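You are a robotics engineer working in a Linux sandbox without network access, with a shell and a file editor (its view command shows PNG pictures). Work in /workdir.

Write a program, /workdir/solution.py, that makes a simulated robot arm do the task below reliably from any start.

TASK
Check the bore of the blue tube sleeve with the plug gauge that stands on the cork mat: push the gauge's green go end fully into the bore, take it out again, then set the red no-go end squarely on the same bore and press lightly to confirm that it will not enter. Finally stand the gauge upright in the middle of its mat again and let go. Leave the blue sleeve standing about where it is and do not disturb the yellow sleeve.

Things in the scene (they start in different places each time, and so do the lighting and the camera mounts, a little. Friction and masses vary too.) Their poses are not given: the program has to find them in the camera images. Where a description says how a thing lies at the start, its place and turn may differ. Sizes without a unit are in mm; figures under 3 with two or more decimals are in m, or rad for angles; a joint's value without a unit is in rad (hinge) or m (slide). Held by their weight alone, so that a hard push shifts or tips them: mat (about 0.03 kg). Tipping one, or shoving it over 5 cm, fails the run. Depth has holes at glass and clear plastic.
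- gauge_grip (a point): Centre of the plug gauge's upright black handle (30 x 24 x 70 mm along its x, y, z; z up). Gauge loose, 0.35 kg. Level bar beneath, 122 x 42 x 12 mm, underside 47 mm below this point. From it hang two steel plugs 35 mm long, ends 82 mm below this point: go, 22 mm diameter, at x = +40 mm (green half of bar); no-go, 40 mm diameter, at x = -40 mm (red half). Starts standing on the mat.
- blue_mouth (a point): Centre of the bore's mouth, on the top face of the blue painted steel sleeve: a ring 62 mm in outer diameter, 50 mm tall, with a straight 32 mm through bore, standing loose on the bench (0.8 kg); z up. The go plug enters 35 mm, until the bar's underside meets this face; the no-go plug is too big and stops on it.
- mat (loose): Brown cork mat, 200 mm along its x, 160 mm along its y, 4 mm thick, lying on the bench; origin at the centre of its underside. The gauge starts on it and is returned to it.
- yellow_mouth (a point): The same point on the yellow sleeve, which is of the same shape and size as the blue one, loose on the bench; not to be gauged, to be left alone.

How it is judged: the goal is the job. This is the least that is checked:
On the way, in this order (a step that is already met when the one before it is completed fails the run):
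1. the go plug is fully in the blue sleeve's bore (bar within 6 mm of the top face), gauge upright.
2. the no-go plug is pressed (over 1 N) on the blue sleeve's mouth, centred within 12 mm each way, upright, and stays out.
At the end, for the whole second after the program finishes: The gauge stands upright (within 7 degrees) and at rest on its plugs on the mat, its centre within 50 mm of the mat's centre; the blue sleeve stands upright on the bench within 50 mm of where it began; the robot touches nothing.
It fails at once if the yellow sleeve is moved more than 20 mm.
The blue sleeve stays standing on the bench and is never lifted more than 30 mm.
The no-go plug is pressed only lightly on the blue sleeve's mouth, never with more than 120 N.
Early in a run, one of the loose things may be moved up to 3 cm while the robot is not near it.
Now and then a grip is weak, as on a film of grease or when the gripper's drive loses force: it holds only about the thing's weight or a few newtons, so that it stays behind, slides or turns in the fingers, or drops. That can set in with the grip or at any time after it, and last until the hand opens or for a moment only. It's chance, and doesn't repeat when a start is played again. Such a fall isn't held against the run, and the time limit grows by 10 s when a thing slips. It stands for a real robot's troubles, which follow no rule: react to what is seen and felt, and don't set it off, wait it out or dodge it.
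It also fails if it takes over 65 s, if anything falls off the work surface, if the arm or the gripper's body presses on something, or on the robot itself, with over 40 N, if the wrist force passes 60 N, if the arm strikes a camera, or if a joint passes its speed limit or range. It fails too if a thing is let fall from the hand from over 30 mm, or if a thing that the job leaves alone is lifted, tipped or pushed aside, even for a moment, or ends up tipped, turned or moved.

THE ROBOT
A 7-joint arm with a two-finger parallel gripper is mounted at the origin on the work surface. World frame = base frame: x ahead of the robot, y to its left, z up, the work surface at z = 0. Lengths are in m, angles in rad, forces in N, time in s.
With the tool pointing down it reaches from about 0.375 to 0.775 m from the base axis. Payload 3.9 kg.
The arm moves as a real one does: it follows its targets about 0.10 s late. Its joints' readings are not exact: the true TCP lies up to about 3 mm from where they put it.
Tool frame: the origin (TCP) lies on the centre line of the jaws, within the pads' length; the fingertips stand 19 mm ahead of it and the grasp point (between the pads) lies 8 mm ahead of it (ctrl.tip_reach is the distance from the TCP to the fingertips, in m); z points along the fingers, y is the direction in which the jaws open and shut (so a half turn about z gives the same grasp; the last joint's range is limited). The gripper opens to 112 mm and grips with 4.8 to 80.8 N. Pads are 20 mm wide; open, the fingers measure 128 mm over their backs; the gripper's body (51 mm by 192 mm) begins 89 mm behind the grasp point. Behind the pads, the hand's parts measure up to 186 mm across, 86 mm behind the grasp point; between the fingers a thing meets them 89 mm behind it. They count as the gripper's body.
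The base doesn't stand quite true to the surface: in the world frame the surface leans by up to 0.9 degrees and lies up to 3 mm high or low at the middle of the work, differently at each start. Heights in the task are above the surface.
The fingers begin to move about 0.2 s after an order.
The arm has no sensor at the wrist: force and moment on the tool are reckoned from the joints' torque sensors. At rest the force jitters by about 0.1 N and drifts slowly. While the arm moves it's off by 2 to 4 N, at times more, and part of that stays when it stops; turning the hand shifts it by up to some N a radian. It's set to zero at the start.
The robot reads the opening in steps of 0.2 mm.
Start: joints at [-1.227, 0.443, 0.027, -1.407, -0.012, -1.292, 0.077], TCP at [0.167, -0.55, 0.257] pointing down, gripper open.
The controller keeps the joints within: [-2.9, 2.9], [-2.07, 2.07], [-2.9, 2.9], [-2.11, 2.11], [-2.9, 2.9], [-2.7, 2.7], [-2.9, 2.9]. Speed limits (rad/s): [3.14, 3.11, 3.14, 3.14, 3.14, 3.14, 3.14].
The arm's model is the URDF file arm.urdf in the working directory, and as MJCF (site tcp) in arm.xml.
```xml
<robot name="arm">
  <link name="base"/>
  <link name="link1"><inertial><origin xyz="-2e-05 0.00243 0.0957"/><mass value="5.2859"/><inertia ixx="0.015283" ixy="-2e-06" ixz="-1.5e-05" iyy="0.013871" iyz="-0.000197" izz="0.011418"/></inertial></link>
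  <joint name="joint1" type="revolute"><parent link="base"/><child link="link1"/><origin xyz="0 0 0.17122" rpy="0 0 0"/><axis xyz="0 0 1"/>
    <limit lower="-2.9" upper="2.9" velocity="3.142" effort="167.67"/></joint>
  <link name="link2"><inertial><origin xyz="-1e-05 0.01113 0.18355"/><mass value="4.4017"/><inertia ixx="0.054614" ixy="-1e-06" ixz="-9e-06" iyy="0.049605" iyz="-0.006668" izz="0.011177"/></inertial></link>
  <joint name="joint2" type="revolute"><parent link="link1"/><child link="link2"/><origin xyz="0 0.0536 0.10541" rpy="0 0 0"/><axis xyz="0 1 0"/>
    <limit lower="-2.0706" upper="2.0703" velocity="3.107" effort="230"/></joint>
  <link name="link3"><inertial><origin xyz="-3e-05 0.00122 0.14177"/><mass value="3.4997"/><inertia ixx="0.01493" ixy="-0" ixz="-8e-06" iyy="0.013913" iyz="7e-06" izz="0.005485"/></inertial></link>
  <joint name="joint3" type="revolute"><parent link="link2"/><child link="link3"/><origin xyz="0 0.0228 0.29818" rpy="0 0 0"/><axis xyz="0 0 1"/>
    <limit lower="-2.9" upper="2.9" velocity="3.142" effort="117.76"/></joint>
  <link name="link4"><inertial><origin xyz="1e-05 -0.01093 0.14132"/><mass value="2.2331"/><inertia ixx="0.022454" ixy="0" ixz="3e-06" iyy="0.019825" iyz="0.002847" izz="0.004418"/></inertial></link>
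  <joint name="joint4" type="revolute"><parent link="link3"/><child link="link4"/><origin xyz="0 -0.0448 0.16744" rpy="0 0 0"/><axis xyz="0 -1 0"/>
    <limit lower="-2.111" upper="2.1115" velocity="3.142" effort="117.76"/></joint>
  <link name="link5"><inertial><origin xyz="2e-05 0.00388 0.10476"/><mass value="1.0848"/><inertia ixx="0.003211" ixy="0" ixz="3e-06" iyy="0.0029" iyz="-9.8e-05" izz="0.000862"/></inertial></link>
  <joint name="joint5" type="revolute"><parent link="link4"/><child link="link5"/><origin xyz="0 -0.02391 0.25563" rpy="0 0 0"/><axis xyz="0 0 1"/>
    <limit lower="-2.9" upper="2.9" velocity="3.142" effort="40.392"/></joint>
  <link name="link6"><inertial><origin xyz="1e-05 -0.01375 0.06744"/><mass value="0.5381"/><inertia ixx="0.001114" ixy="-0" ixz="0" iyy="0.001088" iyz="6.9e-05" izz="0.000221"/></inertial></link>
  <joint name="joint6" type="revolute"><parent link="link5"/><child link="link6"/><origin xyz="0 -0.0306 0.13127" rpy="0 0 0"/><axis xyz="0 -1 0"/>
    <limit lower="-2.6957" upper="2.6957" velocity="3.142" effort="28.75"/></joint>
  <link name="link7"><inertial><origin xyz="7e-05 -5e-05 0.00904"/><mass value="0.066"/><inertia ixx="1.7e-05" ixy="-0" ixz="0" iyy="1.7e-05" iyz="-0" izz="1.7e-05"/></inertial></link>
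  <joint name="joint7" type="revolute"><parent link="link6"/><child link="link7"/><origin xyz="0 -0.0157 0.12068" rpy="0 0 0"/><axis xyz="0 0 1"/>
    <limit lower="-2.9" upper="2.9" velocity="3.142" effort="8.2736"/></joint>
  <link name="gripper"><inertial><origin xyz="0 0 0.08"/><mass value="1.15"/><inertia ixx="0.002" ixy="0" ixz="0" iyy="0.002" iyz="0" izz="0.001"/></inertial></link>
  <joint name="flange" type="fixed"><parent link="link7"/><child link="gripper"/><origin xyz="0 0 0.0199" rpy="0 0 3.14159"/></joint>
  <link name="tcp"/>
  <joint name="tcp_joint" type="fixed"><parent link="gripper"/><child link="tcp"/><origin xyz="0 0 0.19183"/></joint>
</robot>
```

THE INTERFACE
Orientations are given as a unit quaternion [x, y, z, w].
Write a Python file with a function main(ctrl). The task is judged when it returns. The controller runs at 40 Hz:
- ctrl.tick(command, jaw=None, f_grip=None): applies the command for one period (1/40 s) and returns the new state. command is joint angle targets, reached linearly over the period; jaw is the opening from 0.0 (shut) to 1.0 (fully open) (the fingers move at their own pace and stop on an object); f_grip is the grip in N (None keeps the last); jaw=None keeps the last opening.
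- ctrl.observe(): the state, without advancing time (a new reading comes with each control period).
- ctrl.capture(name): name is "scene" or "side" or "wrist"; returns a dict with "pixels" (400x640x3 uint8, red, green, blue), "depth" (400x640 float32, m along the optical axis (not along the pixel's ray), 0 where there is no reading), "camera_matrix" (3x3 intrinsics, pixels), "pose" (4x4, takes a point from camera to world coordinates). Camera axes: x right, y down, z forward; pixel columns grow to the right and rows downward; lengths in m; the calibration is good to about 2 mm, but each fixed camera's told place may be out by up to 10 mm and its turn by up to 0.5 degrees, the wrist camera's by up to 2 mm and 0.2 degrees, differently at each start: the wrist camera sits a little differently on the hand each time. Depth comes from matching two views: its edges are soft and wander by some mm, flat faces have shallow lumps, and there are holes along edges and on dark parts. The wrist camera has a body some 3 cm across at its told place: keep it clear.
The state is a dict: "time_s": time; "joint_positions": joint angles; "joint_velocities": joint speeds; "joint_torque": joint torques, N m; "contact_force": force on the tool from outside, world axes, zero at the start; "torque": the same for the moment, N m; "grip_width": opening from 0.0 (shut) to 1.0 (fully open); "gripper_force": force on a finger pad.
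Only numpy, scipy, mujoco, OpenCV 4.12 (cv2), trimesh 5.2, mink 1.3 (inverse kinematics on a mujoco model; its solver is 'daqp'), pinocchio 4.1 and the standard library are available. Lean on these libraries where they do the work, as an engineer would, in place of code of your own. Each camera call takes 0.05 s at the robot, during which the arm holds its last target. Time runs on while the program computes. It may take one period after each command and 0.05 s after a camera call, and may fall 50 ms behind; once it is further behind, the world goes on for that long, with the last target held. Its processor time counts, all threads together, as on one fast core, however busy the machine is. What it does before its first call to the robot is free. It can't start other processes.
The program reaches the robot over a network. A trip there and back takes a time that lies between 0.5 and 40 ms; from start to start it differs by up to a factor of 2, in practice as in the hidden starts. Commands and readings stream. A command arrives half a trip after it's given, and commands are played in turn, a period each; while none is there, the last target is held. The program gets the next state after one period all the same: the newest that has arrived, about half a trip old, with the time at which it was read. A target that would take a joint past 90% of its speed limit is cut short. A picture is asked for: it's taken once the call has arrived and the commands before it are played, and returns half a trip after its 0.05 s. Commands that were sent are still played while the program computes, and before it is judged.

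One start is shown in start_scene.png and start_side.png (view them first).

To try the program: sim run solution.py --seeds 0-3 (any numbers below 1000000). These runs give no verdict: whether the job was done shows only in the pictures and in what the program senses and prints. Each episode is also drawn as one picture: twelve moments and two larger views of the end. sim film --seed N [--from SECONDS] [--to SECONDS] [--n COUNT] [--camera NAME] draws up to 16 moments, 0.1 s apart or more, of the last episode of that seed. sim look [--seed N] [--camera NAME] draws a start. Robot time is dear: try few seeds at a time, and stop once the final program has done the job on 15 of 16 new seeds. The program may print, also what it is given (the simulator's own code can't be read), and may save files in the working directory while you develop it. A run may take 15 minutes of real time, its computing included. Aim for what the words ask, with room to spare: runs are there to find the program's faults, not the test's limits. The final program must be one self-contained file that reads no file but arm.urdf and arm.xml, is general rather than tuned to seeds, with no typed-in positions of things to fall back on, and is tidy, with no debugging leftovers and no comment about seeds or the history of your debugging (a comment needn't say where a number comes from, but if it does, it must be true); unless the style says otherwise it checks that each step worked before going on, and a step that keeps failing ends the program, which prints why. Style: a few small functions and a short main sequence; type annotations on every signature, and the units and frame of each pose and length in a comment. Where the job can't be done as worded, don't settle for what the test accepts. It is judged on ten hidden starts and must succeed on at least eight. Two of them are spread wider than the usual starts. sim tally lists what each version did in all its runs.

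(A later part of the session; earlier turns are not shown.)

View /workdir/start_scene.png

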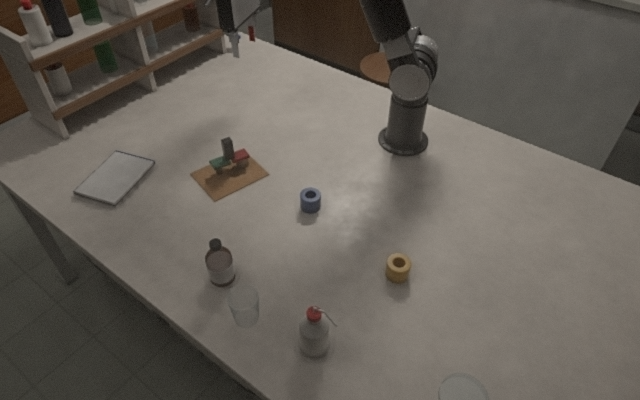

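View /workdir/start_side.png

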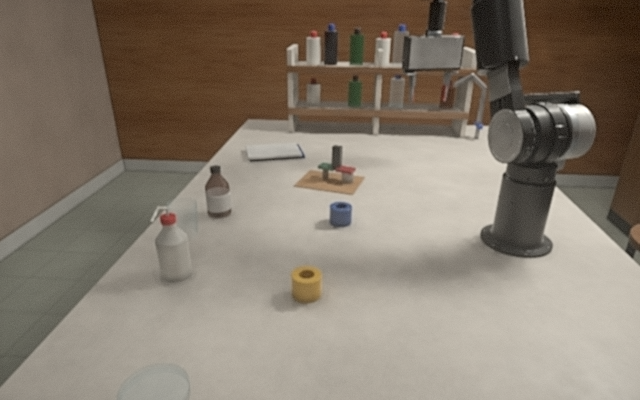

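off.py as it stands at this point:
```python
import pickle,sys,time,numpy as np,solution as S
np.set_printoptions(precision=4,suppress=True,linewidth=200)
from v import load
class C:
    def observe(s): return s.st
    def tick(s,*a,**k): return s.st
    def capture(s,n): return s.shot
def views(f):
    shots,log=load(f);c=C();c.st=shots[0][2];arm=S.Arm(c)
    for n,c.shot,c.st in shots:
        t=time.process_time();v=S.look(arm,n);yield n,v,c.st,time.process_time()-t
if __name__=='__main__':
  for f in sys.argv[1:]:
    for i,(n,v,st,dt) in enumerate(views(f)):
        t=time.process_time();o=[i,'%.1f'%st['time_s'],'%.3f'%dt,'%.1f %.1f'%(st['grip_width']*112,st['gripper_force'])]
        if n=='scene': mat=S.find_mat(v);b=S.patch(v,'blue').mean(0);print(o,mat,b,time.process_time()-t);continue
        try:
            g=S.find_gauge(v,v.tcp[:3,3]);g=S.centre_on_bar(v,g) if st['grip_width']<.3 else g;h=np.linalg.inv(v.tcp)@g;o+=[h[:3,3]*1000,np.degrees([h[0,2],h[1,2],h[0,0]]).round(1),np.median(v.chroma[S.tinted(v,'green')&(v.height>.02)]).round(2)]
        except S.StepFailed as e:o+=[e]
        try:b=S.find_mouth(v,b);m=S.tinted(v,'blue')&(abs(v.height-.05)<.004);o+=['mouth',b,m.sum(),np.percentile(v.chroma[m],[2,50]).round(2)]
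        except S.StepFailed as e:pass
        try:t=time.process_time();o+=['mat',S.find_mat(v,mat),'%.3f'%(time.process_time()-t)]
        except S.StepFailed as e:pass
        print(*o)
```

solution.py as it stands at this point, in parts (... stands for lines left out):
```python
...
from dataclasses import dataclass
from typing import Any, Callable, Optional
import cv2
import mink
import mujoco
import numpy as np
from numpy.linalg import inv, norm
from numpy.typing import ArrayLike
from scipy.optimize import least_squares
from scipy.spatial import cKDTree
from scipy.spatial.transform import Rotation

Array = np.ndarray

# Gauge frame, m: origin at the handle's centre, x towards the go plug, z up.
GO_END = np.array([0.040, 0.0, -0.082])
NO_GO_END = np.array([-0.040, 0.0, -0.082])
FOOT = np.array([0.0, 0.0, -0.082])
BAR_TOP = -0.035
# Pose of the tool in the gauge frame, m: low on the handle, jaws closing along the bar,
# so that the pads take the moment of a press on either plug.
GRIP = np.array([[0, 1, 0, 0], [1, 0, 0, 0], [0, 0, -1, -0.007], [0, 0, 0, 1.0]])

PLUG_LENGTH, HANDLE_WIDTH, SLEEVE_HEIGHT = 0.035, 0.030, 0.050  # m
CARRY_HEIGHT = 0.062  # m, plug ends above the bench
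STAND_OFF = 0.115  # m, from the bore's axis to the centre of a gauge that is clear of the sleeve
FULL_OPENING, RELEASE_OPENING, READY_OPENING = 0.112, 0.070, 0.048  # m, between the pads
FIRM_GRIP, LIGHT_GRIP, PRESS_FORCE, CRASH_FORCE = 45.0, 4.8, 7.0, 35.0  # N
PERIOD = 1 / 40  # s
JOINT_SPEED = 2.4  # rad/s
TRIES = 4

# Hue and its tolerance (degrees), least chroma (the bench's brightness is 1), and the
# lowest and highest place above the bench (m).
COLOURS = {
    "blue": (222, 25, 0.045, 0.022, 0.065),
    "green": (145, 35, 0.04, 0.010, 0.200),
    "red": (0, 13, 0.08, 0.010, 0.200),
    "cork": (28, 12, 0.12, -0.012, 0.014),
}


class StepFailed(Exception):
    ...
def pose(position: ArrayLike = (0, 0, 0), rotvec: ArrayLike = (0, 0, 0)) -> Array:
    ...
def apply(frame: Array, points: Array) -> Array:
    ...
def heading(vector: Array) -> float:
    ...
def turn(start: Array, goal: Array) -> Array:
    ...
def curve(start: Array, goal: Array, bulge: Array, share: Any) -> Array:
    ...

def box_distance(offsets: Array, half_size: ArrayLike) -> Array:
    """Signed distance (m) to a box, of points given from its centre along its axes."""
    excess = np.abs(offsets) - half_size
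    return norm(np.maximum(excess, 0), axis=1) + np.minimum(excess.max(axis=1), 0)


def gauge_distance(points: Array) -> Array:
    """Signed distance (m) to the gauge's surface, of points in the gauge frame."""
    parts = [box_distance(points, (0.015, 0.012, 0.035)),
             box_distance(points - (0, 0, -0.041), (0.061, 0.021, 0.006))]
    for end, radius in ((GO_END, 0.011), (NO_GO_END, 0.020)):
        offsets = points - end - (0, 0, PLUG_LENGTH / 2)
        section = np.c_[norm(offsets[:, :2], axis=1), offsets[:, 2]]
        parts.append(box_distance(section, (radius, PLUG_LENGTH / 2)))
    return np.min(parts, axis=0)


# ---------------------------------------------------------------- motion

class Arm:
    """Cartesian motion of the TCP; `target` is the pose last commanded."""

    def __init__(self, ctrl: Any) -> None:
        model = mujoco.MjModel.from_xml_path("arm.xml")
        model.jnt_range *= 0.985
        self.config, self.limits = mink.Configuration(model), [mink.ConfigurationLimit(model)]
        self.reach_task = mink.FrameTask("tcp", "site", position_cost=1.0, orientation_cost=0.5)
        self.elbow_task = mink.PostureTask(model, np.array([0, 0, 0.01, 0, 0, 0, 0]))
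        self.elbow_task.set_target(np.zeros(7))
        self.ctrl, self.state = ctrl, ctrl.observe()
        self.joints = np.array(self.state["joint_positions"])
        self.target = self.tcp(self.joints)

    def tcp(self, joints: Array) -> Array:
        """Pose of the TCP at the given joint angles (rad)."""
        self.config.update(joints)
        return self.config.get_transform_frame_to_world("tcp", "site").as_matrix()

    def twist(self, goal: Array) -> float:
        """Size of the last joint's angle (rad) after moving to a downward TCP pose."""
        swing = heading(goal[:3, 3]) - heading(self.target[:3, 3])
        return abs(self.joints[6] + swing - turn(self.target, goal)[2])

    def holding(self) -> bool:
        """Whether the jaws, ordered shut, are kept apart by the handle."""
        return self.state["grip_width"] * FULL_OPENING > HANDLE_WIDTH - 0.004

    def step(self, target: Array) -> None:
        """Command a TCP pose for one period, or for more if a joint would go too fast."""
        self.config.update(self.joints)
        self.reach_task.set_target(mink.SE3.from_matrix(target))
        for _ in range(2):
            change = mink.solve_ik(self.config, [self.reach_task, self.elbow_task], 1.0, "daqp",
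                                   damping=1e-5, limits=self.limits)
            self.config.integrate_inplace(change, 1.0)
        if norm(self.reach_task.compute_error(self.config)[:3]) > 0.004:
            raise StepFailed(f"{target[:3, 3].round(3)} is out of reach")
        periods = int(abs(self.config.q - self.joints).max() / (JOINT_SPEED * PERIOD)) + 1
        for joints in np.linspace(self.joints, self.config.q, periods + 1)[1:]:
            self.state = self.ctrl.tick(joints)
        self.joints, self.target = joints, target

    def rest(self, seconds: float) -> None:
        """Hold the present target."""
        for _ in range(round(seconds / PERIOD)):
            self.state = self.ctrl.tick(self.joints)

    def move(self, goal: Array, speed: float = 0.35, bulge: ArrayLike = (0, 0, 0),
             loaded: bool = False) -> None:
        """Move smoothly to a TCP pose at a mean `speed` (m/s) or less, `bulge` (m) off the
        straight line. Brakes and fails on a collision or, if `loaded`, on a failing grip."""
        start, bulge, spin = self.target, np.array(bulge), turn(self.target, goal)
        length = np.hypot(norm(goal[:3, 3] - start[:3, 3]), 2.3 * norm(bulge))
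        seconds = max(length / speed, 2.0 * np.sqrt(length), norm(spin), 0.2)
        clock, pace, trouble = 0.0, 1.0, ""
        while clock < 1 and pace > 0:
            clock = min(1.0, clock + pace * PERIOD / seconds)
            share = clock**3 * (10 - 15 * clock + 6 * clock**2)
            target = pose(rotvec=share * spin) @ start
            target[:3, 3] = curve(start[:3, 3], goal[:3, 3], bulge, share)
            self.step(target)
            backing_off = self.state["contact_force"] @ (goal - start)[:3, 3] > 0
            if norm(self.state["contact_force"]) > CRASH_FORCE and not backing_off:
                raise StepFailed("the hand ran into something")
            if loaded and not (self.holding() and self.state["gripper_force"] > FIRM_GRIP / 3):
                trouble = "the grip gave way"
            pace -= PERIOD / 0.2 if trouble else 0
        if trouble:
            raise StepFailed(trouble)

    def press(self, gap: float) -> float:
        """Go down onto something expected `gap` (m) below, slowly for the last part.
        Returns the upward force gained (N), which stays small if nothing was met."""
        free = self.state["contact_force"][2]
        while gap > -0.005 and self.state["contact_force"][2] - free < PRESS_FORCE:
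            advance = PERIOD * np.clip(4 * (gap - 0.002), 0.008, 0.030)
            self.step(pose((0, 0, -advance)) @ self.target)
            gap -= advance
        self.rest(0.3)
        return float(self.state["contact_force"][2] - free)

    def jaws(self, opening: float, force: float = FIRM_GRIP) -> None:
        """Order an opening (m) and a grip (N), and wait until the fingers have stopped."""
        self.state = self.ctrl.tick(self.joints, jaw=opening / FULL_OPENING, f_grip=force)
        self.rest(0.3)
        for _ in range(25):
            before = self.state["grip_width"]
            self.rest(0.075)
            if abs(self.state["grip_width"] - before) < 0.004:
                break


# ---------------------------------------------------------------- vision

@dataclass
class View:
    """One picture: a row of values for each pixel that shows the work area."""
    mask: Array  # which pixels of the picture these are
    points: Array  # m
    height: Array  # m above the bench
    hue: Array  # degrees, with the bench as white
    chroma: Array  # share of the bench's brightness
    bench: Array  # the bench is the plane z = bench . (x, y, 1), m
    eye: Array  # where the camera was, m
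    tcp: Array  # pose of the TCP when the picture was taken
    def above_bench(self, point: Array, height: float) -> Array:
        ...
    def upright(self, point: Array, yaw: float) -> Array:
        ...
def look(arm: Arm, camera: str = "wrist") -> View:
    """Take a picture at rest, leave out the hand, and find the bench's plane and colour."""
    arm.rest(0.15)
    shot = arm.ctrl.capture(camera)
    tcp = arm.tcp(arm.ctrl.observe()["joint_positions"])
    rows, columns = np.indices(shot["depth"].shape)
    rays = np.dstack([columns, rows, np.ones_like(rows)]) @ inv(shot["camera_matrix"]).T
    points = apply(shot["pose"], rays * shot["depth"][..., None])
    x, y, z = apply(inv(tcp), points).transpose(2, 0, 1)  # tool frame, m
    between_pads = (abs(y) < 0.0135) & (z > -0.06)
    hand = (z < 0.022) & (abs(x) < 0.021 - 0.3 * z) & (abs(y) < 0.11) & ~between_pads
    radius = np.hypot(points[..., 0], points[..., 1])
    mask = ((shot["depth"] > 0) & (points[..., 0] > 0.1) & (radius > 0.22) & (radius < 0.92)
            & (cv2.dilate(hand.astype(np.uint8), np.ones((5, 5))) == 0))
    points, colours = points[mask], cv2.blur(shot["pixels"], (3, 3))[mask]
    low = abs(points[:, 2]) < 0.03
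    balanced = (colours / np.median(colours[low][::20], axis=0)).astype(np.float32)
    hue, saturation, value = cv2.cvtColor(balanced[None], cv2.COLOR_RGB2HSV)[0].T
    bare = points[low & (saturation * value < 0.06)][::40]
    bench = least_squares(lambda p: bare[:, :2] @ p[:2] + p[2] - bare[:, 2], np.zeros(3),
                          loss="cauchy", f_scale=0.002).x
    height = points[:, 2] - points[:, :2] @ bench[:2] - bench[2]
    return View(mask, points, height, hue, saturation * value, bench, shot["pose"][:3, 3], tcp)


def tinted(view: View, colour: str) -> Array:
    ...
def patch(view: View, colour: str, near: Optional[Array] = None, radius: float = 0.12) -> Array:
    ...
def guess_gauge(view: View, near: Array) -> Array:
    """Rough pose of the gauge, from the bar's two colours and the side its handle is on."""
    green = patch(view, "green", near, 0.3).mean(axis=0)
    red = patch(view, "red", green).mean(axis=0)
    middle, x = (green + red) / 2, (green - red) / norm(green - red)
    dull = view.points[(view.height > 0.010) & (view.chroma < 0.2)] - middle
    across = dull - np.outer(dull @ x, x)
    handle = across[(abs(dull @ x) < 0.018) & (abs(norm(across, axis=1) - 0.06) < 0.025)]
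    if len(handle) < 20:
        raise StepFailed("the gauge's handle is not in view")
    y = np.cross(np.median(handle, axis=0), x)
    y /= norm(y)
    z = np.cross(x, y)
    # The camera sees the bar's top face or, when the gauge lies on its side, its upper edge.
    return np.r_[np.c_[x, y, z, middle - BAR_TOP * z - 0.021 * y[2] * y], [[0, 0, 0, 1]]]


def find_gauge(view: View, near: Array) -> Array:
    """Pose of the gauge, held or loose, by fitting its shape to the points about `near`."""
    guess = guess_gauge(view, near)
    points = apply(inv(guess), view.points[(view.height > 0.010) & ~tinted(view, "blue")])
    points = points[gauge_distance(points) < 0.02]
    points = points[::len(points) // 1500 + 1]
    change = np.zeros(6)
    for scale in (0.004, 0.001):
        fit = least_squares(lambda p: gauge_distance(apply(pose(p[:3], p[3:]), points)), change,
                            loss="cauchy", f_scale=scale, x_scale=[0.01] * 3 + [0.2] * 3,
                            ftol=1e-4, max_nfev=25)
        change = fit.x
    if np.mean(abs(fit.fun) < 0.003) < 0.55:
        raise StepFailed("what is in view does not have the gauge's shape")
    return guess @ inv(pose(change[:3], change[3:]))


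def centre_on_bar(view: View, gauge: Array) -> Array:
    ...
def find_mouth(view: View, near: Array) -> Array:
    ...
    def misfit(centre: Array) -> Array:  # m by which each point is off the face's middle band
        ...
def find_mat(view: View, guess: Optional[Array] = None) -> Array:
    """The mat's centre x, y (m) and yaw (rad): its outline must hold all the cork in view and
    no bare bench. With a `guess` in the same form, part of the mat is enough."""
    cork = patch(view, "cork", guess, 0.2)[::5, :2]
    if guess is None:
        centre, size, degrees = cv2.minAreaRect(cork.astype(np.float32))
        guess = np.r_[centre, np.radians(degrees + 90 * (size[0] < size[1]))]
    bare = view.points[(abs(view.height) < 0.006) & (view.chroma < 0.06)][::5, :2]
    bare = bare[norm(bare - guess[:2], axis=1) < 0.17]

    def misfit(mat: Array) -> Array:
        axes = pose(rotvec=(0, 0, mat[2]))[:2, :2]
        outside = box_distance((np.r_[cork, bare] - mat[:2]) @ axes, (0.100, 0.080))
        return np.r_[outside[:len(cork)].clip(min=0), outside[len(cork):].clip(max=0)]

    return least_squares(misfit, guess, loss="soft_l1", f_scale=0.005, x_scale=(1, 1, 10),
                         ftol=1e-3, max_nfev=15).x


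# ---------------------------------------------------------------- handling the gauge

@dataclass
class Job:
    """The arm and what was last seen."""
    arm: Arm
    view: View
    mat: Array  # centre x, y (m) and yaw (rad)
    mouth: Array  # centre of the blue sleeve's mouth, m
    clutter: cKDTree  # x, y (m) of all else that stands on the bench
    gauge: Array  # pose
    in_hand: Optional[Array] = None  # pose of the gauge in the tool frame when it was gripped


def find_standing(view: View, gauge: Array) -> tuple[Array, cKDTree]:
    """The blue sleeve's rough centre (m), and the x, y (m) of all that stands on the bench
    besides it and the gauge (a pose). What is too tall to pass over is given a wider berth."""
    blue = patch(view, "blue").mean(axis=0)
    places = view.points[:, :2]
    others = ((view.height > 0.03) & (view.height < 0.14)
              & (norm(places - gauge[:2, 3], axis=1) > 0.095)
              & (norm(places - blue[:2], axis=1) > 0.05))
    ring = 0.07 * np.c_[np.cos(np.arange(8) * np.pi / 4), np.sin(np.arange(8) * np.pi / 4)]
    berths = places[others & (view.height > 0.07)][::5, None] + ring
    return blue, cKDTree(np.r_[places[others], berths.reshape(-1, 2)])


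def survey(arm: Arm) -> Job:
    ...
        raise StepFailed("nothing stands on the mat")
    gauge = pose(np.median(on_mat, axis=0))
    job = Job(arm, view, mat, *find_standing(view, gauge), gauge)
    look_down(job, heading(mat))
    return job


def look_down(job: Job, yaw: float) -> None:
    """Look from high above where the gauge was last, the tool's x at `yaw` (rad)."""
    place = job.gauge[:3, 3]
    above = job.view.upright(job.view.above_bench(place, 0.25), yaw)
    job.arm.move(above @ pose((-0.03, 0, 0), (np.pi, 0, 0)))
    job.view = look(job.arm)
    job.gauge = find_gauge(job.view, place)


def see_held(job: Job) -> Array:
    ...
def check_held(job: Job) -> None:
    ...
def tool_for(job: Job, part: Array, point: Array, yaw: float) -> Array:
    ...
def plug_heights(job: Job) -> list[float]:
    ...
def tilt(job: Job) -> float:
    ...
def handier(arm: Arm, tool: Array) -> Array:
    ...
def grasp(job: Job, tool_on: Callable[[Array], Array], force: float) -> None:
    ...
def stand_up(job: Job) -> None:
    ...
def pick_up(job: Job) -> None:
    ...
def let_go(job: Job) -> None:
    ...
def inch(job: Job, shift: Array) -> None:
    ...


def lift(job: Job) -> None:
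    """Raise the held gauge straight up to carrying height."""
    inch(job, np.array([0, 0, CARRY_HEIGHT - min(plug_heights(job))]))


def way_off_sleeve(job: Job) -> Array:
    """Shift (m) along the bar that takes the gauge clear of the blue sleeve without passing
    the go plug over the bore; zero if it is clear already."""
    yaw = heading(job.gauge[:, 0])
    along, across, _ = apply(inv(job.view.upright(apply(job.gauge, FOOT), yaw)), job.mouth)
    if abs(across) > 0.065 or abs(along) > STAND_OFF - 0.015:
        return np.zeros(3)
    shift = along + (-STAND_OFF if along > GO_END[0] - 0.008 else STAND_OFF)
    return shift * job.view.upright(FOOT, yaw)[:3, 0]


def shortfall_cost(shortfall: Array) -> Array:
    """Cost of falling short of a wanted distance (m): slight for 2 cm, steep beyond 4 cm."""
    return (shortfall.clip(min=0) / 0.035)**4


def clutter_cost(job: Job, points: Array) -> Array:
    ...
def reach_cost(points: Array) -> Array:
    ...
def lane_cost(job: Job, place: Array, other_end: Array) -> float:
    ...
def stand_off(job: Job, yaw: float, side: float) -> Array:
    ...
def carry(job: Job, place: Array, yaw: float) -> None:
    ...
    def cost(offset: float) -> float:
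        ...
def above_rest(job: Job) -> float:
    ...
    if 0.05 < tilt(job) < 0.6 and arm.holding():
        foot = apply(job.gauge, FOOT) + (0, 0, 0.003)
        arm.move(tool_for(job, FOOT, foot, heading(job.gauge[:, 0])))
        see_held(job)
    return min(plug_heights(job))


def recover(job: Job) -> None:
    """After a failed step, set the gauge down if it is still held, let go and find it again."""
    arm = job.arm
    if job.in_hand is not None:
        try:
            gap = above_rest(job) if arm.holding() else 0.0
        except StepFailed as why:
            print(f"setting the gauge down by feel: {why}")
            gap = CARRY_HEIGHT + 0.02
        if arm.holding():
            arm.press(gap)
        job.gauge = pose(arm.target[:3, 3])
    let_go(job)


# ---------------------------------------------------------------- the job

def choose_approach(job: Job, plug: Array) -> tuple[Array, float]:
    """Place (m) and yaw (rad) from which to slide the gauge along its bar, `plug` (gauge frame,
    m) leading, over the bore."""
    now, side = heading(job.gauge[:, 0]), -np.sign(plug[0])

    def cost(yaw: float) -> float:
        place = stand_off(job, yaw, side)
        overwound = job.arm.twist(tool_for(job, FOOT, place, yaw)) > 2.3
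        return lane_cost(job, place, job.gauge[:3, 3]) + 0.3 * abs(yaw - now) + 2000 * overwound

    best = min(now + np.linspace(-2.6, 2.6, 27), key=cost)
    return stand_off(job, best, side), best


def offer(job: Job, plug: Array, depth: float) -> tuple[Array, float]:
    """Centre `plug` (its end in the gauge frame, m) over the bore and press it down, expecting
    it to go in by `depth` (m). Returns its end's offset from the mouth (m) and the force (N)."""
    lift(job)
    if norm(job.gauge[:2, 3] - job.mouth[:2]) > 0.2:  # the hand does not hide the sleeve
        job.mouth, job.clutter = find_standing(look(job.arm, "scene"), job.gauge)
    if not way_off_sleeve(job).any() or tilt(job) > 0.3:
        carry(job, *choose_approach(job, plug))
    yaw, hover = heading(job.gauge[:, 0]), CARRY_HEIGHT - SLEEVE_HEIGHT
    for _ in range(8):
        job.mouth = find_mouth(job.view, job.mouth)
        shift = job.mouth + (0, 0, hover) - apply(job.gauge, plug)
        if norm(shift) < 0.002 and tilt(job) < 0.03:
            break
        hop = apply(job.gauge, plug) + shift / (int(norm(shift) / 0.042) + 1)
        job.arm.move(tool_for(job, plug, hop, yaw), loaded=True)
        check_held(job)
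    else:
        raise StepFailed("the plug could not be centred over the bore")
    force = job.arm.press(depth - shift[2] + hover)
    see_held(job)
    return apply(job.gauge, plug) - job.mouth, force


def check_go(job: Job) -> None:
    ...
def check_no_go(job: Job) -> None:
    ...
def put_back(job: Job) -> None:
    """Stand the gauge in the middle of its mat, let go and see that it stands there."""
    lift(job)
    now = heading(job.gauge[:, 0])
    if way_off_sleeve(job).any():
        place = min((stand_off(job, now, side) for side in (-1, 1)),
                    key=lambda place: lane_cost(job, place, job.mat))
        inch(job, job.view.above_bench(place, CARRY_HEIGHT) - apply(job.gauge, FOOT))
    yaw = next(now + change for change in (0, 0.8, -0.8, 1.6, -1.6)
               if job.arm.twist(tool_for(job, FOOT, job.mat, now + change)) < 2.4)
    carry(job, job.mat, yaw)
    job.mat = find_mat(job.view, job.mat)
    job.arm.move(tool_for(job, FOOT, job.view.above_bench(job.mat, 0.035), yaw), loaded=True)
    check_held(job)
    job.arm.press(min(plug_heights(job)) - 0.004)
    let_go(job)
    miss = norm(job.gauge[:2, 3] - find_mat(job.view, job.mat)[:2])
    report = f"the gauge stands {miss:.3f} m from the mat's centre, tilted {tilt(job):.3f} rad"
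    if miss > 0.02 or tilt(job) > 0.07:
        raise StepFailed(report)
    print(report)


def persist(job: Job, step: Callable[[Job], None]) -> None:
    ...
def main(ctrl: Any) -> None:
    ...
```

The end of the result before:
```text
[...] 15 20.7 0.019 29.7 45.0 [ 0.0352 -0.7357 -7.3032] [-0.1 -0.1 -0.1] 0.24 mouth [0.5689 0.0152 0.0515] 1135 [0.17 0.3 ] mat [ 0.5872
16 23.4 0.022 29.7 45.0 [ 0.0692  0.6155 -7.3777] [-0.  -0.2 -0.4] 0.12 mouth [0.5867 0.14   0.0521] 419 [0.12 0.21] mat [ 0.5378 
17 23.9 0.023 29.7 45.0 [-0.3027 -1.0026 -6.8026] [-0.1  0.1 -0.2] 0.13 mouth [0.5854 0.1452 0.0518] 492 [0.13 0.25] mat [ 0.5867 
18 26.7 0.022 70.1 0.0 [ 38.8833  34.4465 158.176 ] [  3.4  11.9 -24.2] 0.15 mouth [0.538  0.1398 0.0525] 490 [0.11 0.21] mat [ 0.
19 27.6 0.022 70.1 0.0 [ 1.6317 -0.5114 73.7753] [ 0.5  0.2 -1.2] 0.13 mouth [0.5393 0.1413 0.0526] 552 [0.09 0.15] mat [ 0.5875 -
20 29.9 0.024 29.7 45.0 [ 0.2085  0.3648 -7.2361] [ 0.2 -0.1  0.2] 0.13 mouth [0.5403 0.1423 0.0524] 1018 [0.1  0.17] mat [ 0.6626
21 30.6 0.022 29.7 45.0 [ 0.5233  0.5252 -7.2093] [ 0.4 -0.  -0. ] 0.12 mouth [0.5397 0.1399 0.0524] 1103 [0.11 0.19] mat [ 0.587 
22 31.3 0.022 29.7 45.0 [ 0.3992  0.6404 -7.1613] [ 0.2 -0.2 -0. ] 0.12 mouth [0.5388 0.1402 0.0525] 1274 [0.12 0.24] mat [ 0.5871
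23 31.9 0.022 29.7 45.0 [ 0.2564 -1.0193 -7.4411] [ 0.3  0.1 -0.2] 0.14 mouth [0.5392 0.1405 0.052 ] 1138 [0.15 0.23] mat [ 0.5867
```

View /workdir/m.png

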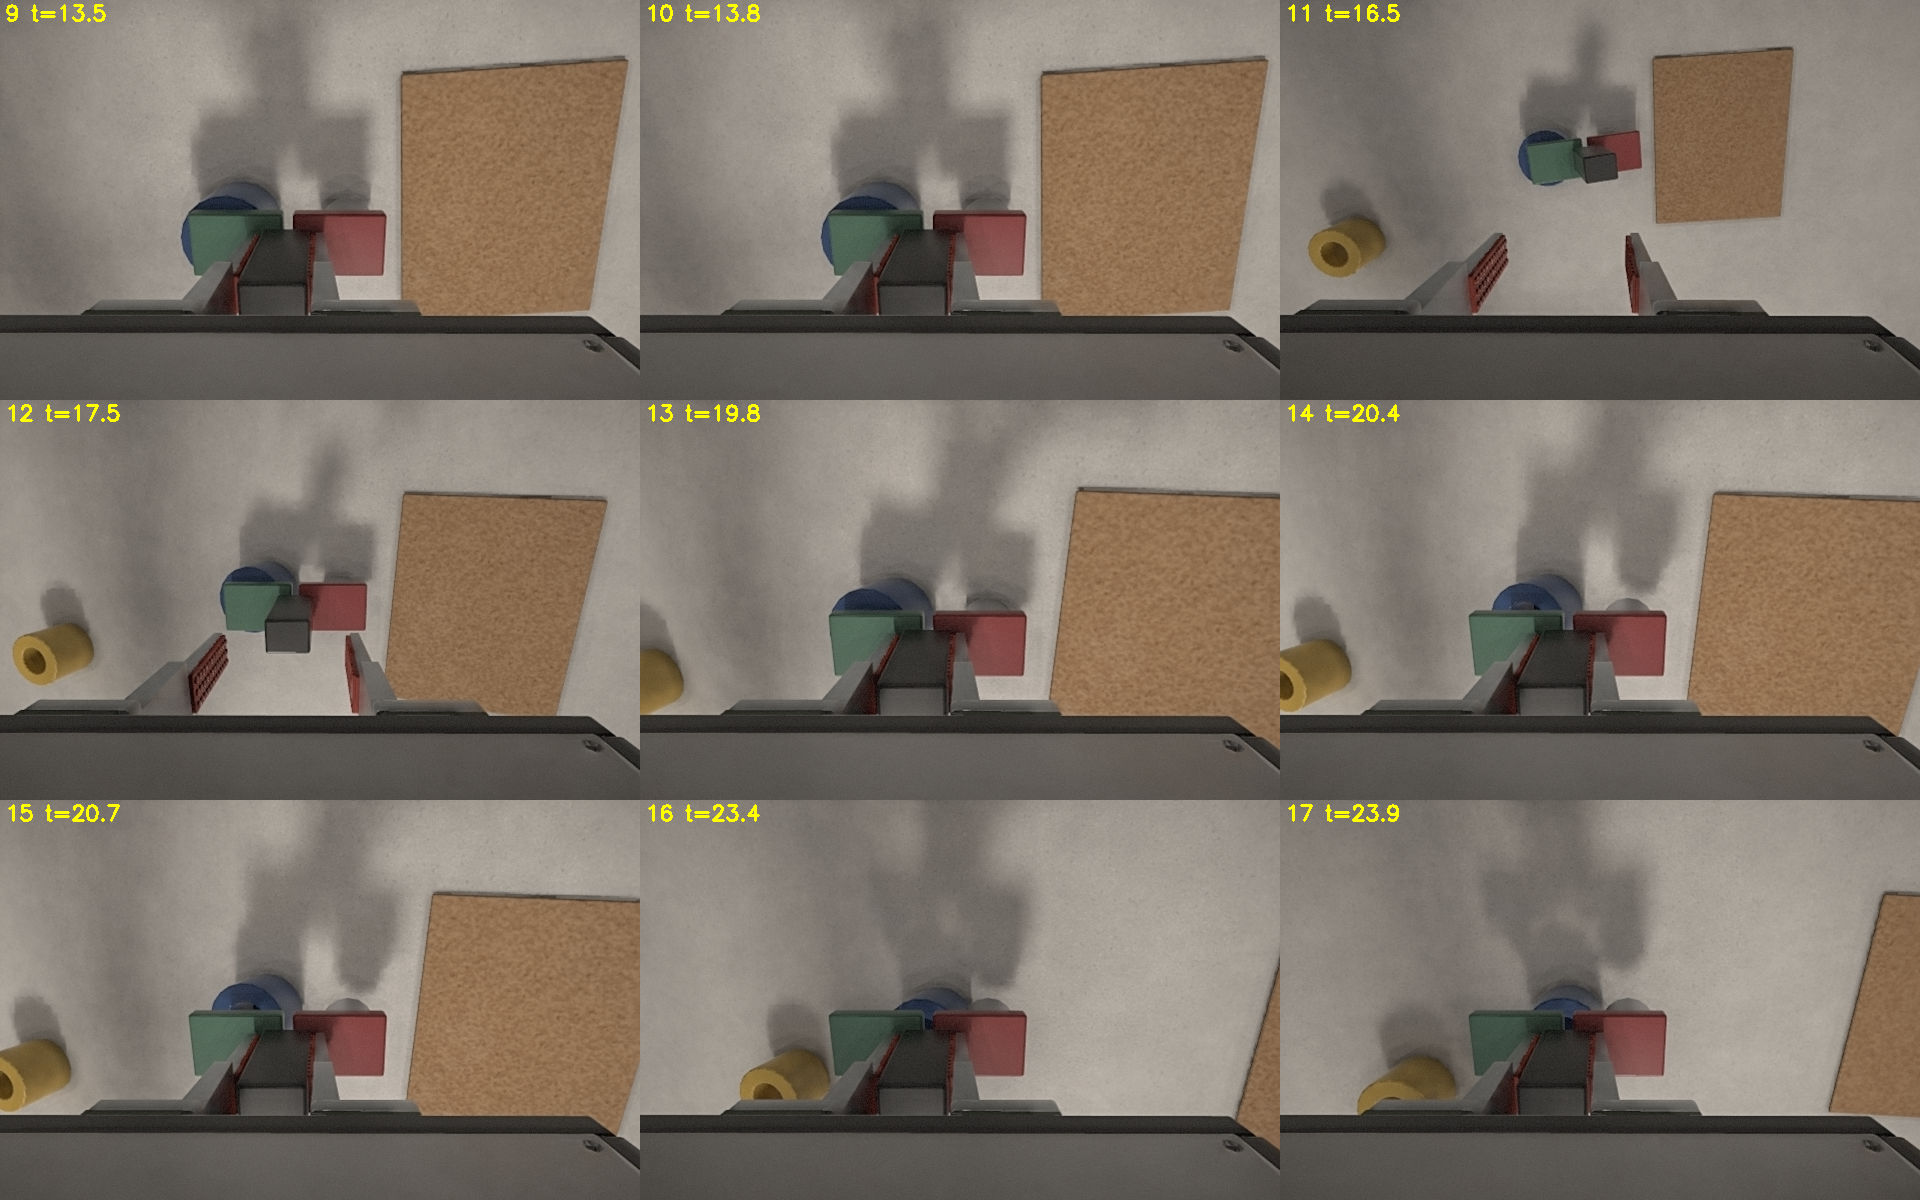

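```bash
cd /workdir; cp solution.py old1.py; python - <<'E'
s=open('solution.py').read()
def rep(a,b):
    global s
    assert s.count(a)==1,a
    s=s.replace(a,b)
def block(a,b,new):
    global s
    i=s.index(a);j=s.index(b);s=s[:i]+new+s[j:]
# --- fit
rep('''def gauge_distance(points: Array) -> Array:
    """Signed distance (m) to the gauge's surface, of points in the gauge frame."""
    parts = [box_distance(points, (0.015, 0.012, 0.035)),
             box_distance(points - (0, 0, -0.041), (0.061, 0.021, 0.006))]
''','''def gauge_distance(points: Array, bar: float = BAR_THICKNESS) -> Array:
    """Signed distance (m) to the gauge's surface, of points in the gauge frame; the bar is
    taken to reach `bar` (m) down from its top face."""
    parts = [box_distance(points, (0.015, 0.012, 0.035)),
             box_distance(points - (0, 0, BAR_TOP - bar / 2), (0.061, 0.021, bar / 2))]
''')
rep("BAR_TOP = -0.035\n","BAR_TOP, BAR_THICKNESS = -0.035, 0.012\n")
block("    change = np.zeros(6)","    if np.mean(abs(fit.fun)",'''    change = np.zeros(6)
    # A thickened bar in the coarse pass keeps its underside from being fitted to its top face.
    for scale, bar in ((0.004, BAR_THICKNESS + 0.03 * guess[2, 2]**2), (0.001, BAR_THICKNESS)):
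        fit = least_squares(lambda p: gauge_distance(apply(pose(p[:3], p[3:]), points), bar),
                            change, loss="cauchy", f_scale=scale, x_scale=[0.01] * 3 + [0.2] * 3,
                            ftol=1e-4, max_nfev=25)
        change = fit.x
''')
# --- glass
rep('''    eye: Array  # where the camera was, m
''','''    glass: Array  # x, y (m) where the rays of large holes in the depth pass the bar's height
    eye: Array  # where the camera was, m
''')
rep('''    points = apply(shot["pose"], rays * shot["depth"][..., None])
''','''    eye, points = shot["pose"][:3, 3], apply(shot["pose"], rays * shot["depth"][..., None])
    holes = cv2.morphologyEx((shot["depth"] == 0).astype(np.uint8), cv2.MORPH_OPEN, np.ones((7, 7)))
    blind = rays[holes > 0] @ shot["pose"][:3, :3].T
    glass = eye[:2] + blind[:, :2] * (0.085 - eye[2]) / blind[:, 2:]
''')
rep('bench, shot["pose"][:3, 3], tcp)','bench, glass, eye, tcp)')
rep('''    """One picture: a row of values for each pixel that shows the work area."""''','''    """One picture; `points` to `chroma` have a row for each pixel that shows the work area."""''')
rep("(radius < 0.92)","(radius < 0.95)")
rep('''    "green": (145''','''    "yellow": (44, 16, 0.15, 0.022, 0.065),
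    "green": (145''')
rep('''    clutter: cKDTree  # x, y (m) of all else that stands on the bench
''','''    yellow: Array  # rough centre of the yellow sleeve, m
    tall: cKDTree  # x, y (m) of what is too tall for the gauge to pass over
''')
block("def find_standing","def look_down",'''def find_sleeves(view: View) -> tuple[Array, Array]:
    """Rough centres (m) of the blue and the yellow sleeve."""
    return patch(view, "blue").mean(axis=0), patch(view, "yellow").mean(axis=0)


def survey(arm: Arm) -> Job:
    """Find everything roughly with the scene camera, then the gauge with the wrist camera."""
    view = look(arm, "scene")
    mat = find_mat(view)
    tall = view.points[(view.height > 0.07) & (view.height < 0.2)]
    handle = tall[norm(tall[:, :2] - mat[:2], axis=1) < 0.1]
    if len(handle) == 0:
        raise StepFailed("the gauge is not on the mat")
    gauge = pose(np.median(handle, axis=0))
    tall = np.r_[tall[:, :2], view.glass]
    tall = cKDTree(tall[norm(tall - gauge[:2, 3], axis=1) > 0.06][::3])
    job = Job(arm, view, mat, *find_sleeves(view), tall, gauge)
    look_down(job, heading(mat))
    return job


''')
rep('job.mouth, job.clutter = find_standing(look(job.arm, "scene"), job.gauge)','job.mouth, job.yellow = find_sleeves(look(job.arm, "scene"))')
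rep("  # the hand does not hide the sleeve","  # the hand does not hide the sleeves")
rep("PLUG_LENGTH, HANDLE_WIDTH, SLEEVE_HEIGHT = 0.035, 0.030, 0.050  # m","PLUG_LENGTH, HANDLE_WIDTH, SLEEVE_HEIGHT, SLEEVE_RADIUS = 0.035, 0.030, 0.050, 0.031  # m")
block("def shortfall_cost","def recover",'''def nearness(distance: Array) -> Array:
    """Cost of the bar's centre line passing an obstacle at `distance` (m): steep below 6 cm."""
    return ((0.085 - distance).clip(min=0) / 0.02)**4


def tall_cost(job: Job, points: Array) -> Array:
    """Cost of each point (m) for being near a tall thing."""
    return nearness(job.tall.query(points[..., :2], distance_upper_bound=0.085)[0])


def sleeve_cost(sleeve: Array, points: Array) -> Array:
    """Cost of each point (m) for being near the sleeve whose centre is at `sleeve` (m)."""
    return nearness(norm(points[..., :2] - sleeve[:2], axis=-1) - SLEEVE_RADIUS)


def reach_cost(points: Array) -> Array:
    """Cost of bringing the TCP to each point (m) for being near or past the ends of its reach."""
    excess = (abs(norm(points[..., :2], axis=-1) - 0.59) - 0.15).clip(min=0)
    return (excess / 0.04)**4 + 300 * (excess > 0.06)


def lane_cost(job: Job, place: Array) -> float:
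    """Cost of gauging along the line through `place` (m) and the bore. The gauge comes down
    only near the bore, and goes out on the far side only to be set down after a slip."""
    def line(first: float, last: float) -> Array:  # m from the bore towards `place`
        return job.mouth + np.linspace(first, last, 12)[:, None] * (place - job.mouth) / STAND_OFF

    whole = line(-STAND_OFF - 0.04, STAND_OFF + 0.04)
    return (tall_cost(job, line(-0.1, STAND_OFF + 0.06)).max()
            + sleeve_cost(job.yellow, line(-0.08, 0.08)).max()
            + 0.05 * (tall_cost(job, whole) + sleeve_cost(job.yellow, whole)).max()
            + reach_cost(line(-0.04, STAND_OFF)).max())


def stand_off(job: Job, yaw: float, side: float) -> Array:
    """Place (m) clear of the sleeve, along the direction `yaw` (rad) to its `side` (+1 or -1)."""
    return apply(job.view.upright(job.mouth, yaw), np.array([side * STAND_OFF, 0, 0]))


def route(job: Job, start: Array, end: Array, yaws: tuple[float, float]) -> tuple[float, Array]:
    """Cost and bulge (m) of the best curve for the gauge between two places (m) while its bar
    turns between two yaws (rad). It passes over a sleeve only if there is no way round, since
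    it would strike it if it slid down."""
    start, end = np.r_[start[:2], 0], np.r_[end[:2], 0]
    sideways = np.cross(end - start, (0, 0, 1)) / max(norm(end - start), 0.1)
    bulges = np.linspace(-0.2, 0.2, 17)[:, None] * sideways
    paths = curve(start, end, bulges[:, None], np.linspace(0, 1, 25)[:, None])
    yaw = np.linspace(*yaws, 25)
    bar = paths + np.array([-0.05, 0, 0.05]).reshape(3, 1, 1, 1) * np.c_[np.cos(yaw), np.sin(yaw), 0 * yaw]
    sleeves = (sleeve_cost(job.mouth, bar) + sleeve_cost(job.yellow, bar)).mean(axis=(0, 2))
    costs = (tall_cost(job, bar).max(axis=(0, 2)) + reach_cost(paths).max(axis=1) + 0.05 * sleeves
             + 5 * norm(np.diff(paths, axis=1), axis=2).sum(axis=1) + 0.3 * abs(yaws[1] - yaws[0]))
    return costs.min(), bulges[costs.argmin()]


def carry(job: Job, choices: list[tuple[Array, float, float]]) -> None:
    """Carry the gauge to the best of some choices, each a place (m), the bar's yaw there (rad,
    within a half turn of the present one) and the cost of what is to follow from there."""
    plans = []
    for place, yaw, later in choices:
        goal = tool_for(job, FOOT, job.view.above_bench(place, CARRY_HEIGHT), yaw)
        if job.arm.twist(goal) < 2.3:
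            cost, bulge = route(job, job.gauge[:3, 3], place, (heading(job.gauge[:, 0]), yaw))
            plans.append((cost + later, goal, bulge))
    _, goal, bulge = min(plans, key=lambda plan: plan[0])
    job.arm.move(goal, speed=0.2, bulge=bulge, loaded=True)
    check_held(job)


def slide_off_sleeve(job: Job) -> None:
    """Lead a poorly held gauge off the blue sleeve in short hops. Stops if the go plug is in the
    bore, where it can stand, or if the sleeve comes along."""
    for _ in range(6):
        shift = way_off_sleeve(job)
        if in_bore(job) or not shift.any():
            return
        before = find_mouth(job.view, job.mouth)
        shift *= min(1, 0.028 / norm(shift))
        job.arm.move(pose((0, 0, 0.002)) @ job.arm.target)
        job.arm.move(pose(shift) @ job.arm.target, speed=0.07)
        see_held(job)
        job.mouth = find_mouth(job.view, before)
        if (job.mouth - before) @ shift > 0.008 * norm(shift):
            return


def above_rest(job: Job) -> float:
    """Bring a gauge that is still in the fingers upright over a place where it can stand, and
    return the gap (m) below it."""
    see_held(job)
    if max(plug_heights(job)) > SLEEVE_HEIGHT - 0.008:
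        slide_off_sleeve(job)
    if 0.05 < tilt(job) < 0.6 and job.arm.holding():
        part = GO_END if in_bore(job) else FOOT
        point = apply(job.gauge, part) + (0, 0, 0.003)
        job.arm.move(tool_for(job, part, point, heading(job.gauge[:, 0])))
        see_held(job)
    return min(plug_heights(job)) - (SLEEVE_HEIGHT - PLUG_LENGTH) * in_bore(job)


''')
rep('''def way_off_sleeve(''','''def in_bore(job: Job) -> bool:
    """Whether the go plug's end is in the bore."""
    offset = apply(job.gauge, GO_END) - job.mouth
    return bool(norm(offset[:2]) < SLEEVE_RADIUS and offset[2] < -0.002)


def way_off_sleeve(''')
block("def choose_approach","def offer",'''def approach(job: Job, plug: Array) -> None:
    """Carry the gauge to where it can slide along its bar over the bore, `plug` (its end in the
    gauge frame, m) leading."""
    yaws = heading(job.gauge[:, 0]) + np.linspace(-2.8, 2.8, 29)
    places = [stand_off(job, yaw, -np.sign(plug[0])) for yaw in yaws]
    carry(job, [(place, yaw, lane_cost(job, place)) for place, yaw in zip(places, yaws)])


''')
rep("carry(job, *choose_approach(job, plug))","approach(job, plug)")
block('''        place = min((stand_off(job, now, side)''','''    job.mat = find_mat(job.view, job.mat)''','''        place = min((stand_off(job, now, side) for side in (-1, 1)),
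                    key=lambda p: lane_cost(job, p) + route(job, p, job.mat, (now, now))[0])
        inch(job, job.view.above_bench(place, CARRY_HEIGHT) - apply(job.gauge, FOOT))
    now = heading(job.gauge[:, 0])
    carry(job, [(job.mat, now + change, 0.0) for change in np.linspace(-2.4, 2.4, 9)])
''')
rep('''    job.arm.move(tool_for(job, FOOT, job.view.above_bench(job.mat, 0.035), yaw), loaded=True)
''','''    low = job.view.above_bench(job.mat, 0.035)
    job.arm.move(tool_for(job, FOOT, low, heading(job.gauge[:, 0])), loaded=True)
''')
open('solution.py','w').write(s)
E
cat > basin.py <<'E'
import sys,glob,numpy as np,solution as S,old1 as O
from off import views
from multiprocessing import Pool
def run(f):
    rng=np.random.default_rng(0);out=[]
    g0=S.guess_gauge
    for i,(n,v,st,_) in enumerate(views(f)):
        if n!='wrist':continue
        try: S.guess_gauge=g0;g=S.find_gauge(v,v.tcp[:3,3]);gs=g0(v,v.tcp[:3,3])
        except S.StepFailed as e: print(f,i,e);continue
        h=np.linalg.inv(v.tcp)@g
        if 10<st['gripper_force'] and abs(h[1,2])>.03: print(f,i,'jaw tilt',h[1,2])
        d=S.pose((0,0,-.035))@S.pose(rng.normal(0,.002,3),rng.normal(0,[.12,.03,.03]))@S.pose((0,0,.035))
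        r=[]
        for M in (S,O):
            M.guess_gauge=lambda *a:gs@d
            try: k=M.find_gauge(v,v.tcp[:3,3]);r.append(np.linalg.norm(S.turn(g,k))>.04 or np.linalg.norm((g-k)[:3,3])>.003)
            except M.StepFailed: r.append(True)
        if r[0]:print(f,i,'perturbed miss',st['gripper_force'],g[2,2].round(2))
        out.append(r)
    S.guess_gauge=g0
    return out
r=np.array(sum(Pool(4).map(run,sorted(glob.glob('data/r_*'))),[]));print(len(r),r.sum(0))
E
OMP_NUM_THREADS=1 python basin.py
```

```text
data/r_2183354 17 perturbed miss 0.28423293570170927 1.0
data/r_2236802 37 perturbed miss 44.99736249446869 1.0
354 [ 2 10]
```

```bash
cd /workdir; sed -i "s/        if r\[0\]:print(f,i,'perturbed miss'/        if r[0]:S.guess_gauge=lambda *a:gs@d;k=np.linalg.inv(g)@S.find_gauge(v,v.tcp[:3,3]);print(k[:3,3],S.turn(np.eye(4),k),S.turn(np.eye(4),np.linalg.inv(g)@gs),(np.linalg.inv(g)@gs)[:3,3],f,i,'perturbed miss'/" basin.py; OMP_NUM_THREADS=1 python basin.py
cat > plan.py <<'E'
import numpy as np,cv2,sys,solution as S,time
from off import C,load
tiles=[]
for f in sys.argv[1:]:
    shots,_=load(f);c=C();c.st=shots[0][2];c.shot=shots[0][1];arm=S.Arm(c)
    S.look_down=lambda *a:None;job=S.survey(arm)
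    im=np.full((500,400,3),255,'u1');px=lambda p:(int((p[0]-.2)*500),int(250-p[1]*500))
    for p in job.tall.data:cv2.circle(im,px(p),1,(0,0,0),-1)
    cv2.circle(im,px(job.mouth),15,(255,0,0),-1);cv2.circle(im,px(job.yellow),15,(0,200,255),-1);cv2.circle(im,px(job.mat),40,(50,100,150),1)
    g=job.gauge[:3,3]
    for y0,col in((np.pi/2,(0,150,0)),(-np.pi/2,(0,0,200))):
        t=time.time();best=None
        for yaw in y0+np.linspace(-2.8,2.8,29):
            if abs(yaw-y0)>2.3:continue
            p=S.stand_off(job,yaw,-1);cst,b=S.route(job,g,p,(y0,yaw));l=S.lane_cost(job,p)
            if best is None or cst+l<best[0]:best=(cst+l,l,p,b,yaw)
        _,l,p,b,yaw=best;print(f,round(best[0],2),round(l,2),round(time.time()-t,3))
        for s in np.linspace(0,1,12):
            q=S.curve(g,p,b,s);a=y0+s*(yaw-y0);d=.06*np.array([np.cos(a),np.sin(a),0]);cv2.line(im,px(q-d),px(q+d),col,1)
        cv2.line(im,px(p),px(job.mouth+(job.mouth-p)*.1/.115),col,3)
    cv2.putText(im,f[5:],(5,20),0,.6,0,1);tiles.append(im)
cv2.imwrite('m.png',np.vstack([np.hstack(tiles[i:i+4]) for i in range(0,8,4)]))
E
python plan.py data/start1*.pk data/r_2236802 data/r_2178782 data/r_2193748 data/r_2183354
```

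View /workdir/m.png

```text
354 [ 2 10]
data/start102.pk 2.48 0.58 0.021
data/start102.pk 3.22 0.58 0.021
data/start104.pk 1.52 0.0 0.019
data/start104.pk 3.59 0.03 0.018
data/start106.pk 20.61 14.67 0.018
data/start106.pk 19.34 14.67 0.017
data/start114.pk 1.72 0.59 0.018
data/start114.pk 3.03 0.59 0.018
data/r_2236802 0.39 0.0 0.018
data/r_2236802 1.46 0.0 0.016
data/r_2178782 42.89 1.74 0.017
data/r_2178782 43.44 1.8 0.015
data/r_2193748 1.11 0.01 0.017
data/r_2193748 1.77 0.0 0.015
data/r_2183354 0.95 0.01 0.021
data/r_2183354 1.95 0.06 0.019
```

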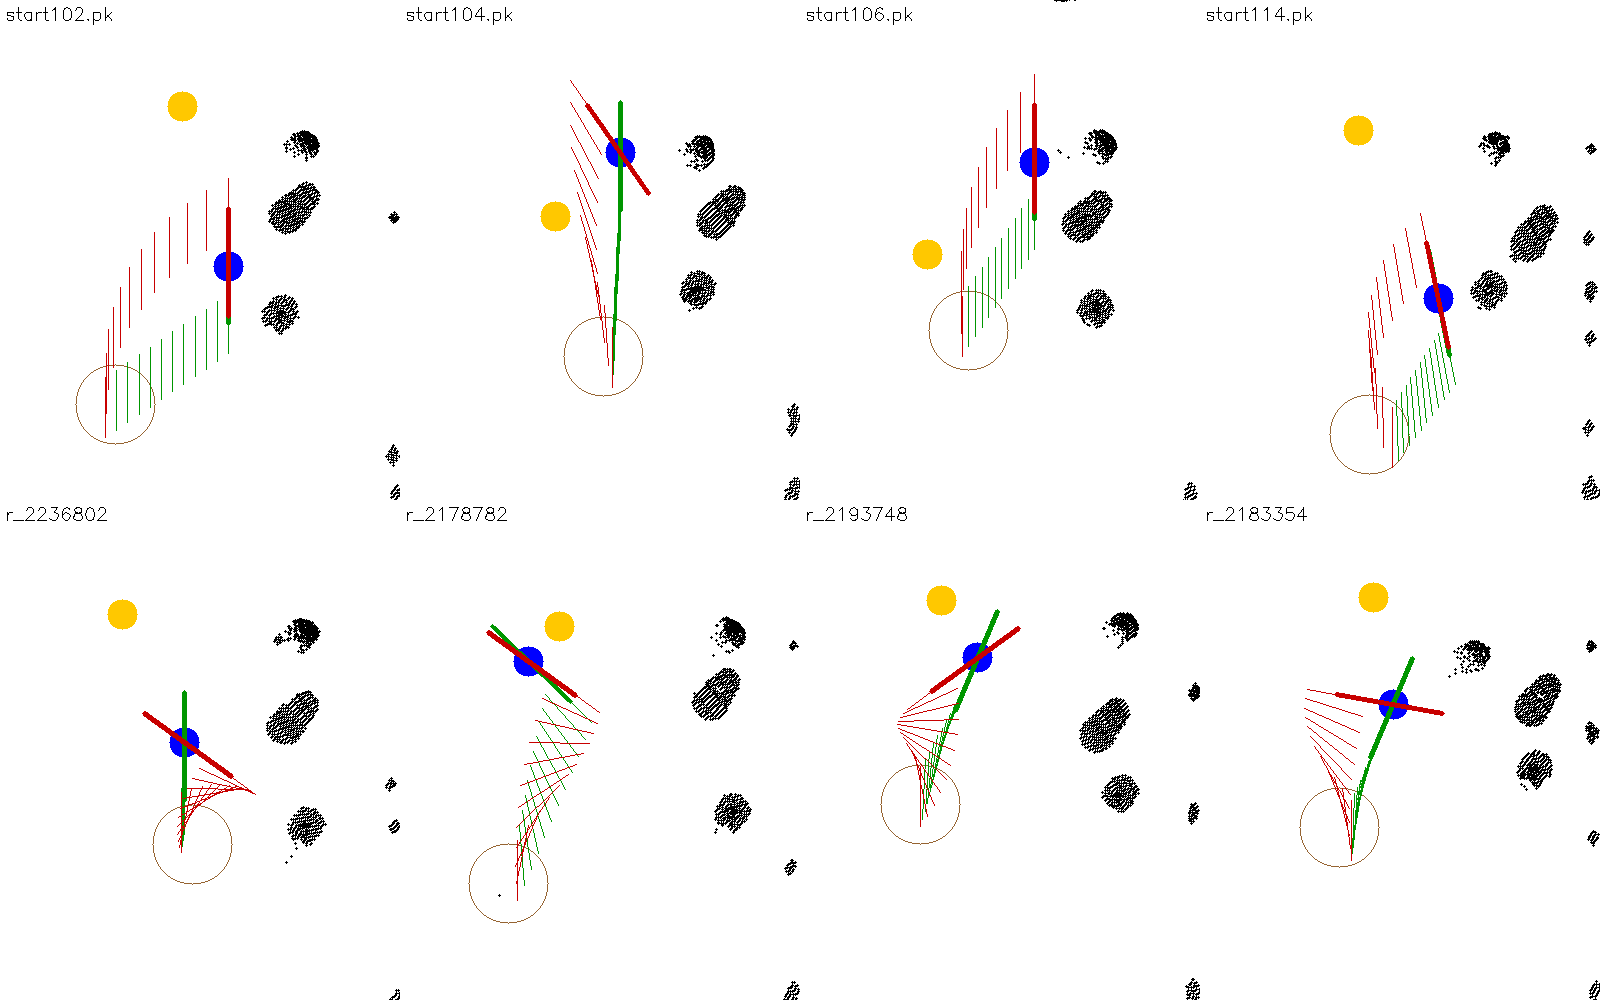

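```bash
cd /workdir; sed -i 's/axis=1) > 0.06\]\[::3\])/axis=1) > 0.09][::3])/' solution.py; OMP_NUM_THREADS=1 python -u basin.py
```

```text
[-0.      0.0239  0.0005] [ 0.0134  0.0013 -0.0002] [-0.0807  0.0019 -0.0025] [-0.0014  0.0113 -0.0015] data/r_2183354 17 perturbed miss 0.28423293570170927 1.0
[ 0.0026 -0.0217 -0.0006] [ 0.0763 -0.0012 -0.1563] [ 0.0563 -0.0055 -0.0552] [ 0.0003 -0.0104 -0.0005] data/r_2236802 37 perturbed miss 44.99736249446869 1.0
354 [ 2 10]
```

```bash
cd /workdir; python - <<'E'
s=open('solution.py').read()
def rep(a,b):
    global s
    assert s.count(a)==1,a
    s=s.replace(a,b)
rep('''    green = patch(view, "green", near, 0.3).mean(axis=0)
    red = patch(view, "red", green).mean(axis=0)
    middle, x = (green + red) / 2, (green - red) / norm(green - red)
''','''    green = patch(view, "green", near, 0.3)
    red = patch(view, "red", green.mean(axis=0))
    middle, x = (green.mean(axis=0) + red.mean(axis=0)) / 2, green.mean(axis=0) - red.mean(axis=0)
    x /= norm(x)
''')
rep('''    # The camera sees the bar's top face or, when the gauge lies on its side, its upper edge.
    return np.r_[np.c_[x, y, z, middle + 0.035 * z - 0.021 * y[2] * y], [[0, 0, 0, 1]]]
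'''.replace("+ 0.035","- BAR_TOP"),'''    # Of the bar's two long edges, the one nearer to the camera is never hidden.
    nearer = y * np.sign((view.eye - middle) @ y)
    middle += nearer * (np.percentile((np.r_[green, red] - middle) @ nearer, 95) - 0.021)
    return np.r_[np.c_[x, y, z, middle - BAR_TOP * z], [[0, 0, 0, 1]]]
''')
open('solution.py','w').write(s)
E
cat > gs.py <<'E'
import glob,numpy as np,solution as S
from off import views
from multiprocessing import Pool
np.set_printoptions(precision=1,suppress=True)
def run(f):
    o=[]
    for i,(n,v,st,_) in enumerate(views(f)):
        if n=='wrist':
            g=S.find_gauge(v,v.tcp[:3,3]);k=np.linalg.inv(g)@S.guess_gauge(v,v.tcp[:3,3]);o.append(np.r_[k[:3,3]*1000,np.degrees(S.turn(np.eye(4),k)),g[2,2]])
    return o
r=np.array(sum(Pool(4).map(run,sorted(glob.glob('data/r_*'))),[]));print(np.percentile(r,[0,2,50,98,100],axis=0));print(r[r[:,6]<.5])
E
OMP_NUM_THREADS=1 python -u gs.py;OMP_NUM_THREADS=1 python -u basin.py
```

```text
[[-13.9  -3.2  -9.7  -7.  -12.3  -4.7   0. ]
 [ -2.6  -2.9  -2.2  -4.2  -1.2  -4.3   1. ]
 [  0.1  -2.1  -0.8   3.   -0.1  -2.3   1. ]
 [  3.1   2.9   2.1   4.2   1.8   2.2   1. ]
 [  6.1   3.6   6.2   7.    3.    8.3   1. ]]
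[[ 1.5 -1.4 -7.   7.  -0.3  2.7  0. ]
 [ 6.1  2.8 -4.8  4.2  2.1  8.3  0. ]
 [ 2.8  1.3 -9.1 -4.3 -0.2  1.1  0. ]
 [-0.6  2.9 -9.7 -7.  -0.6  0.5  0. ]]
354 [0 6]
```

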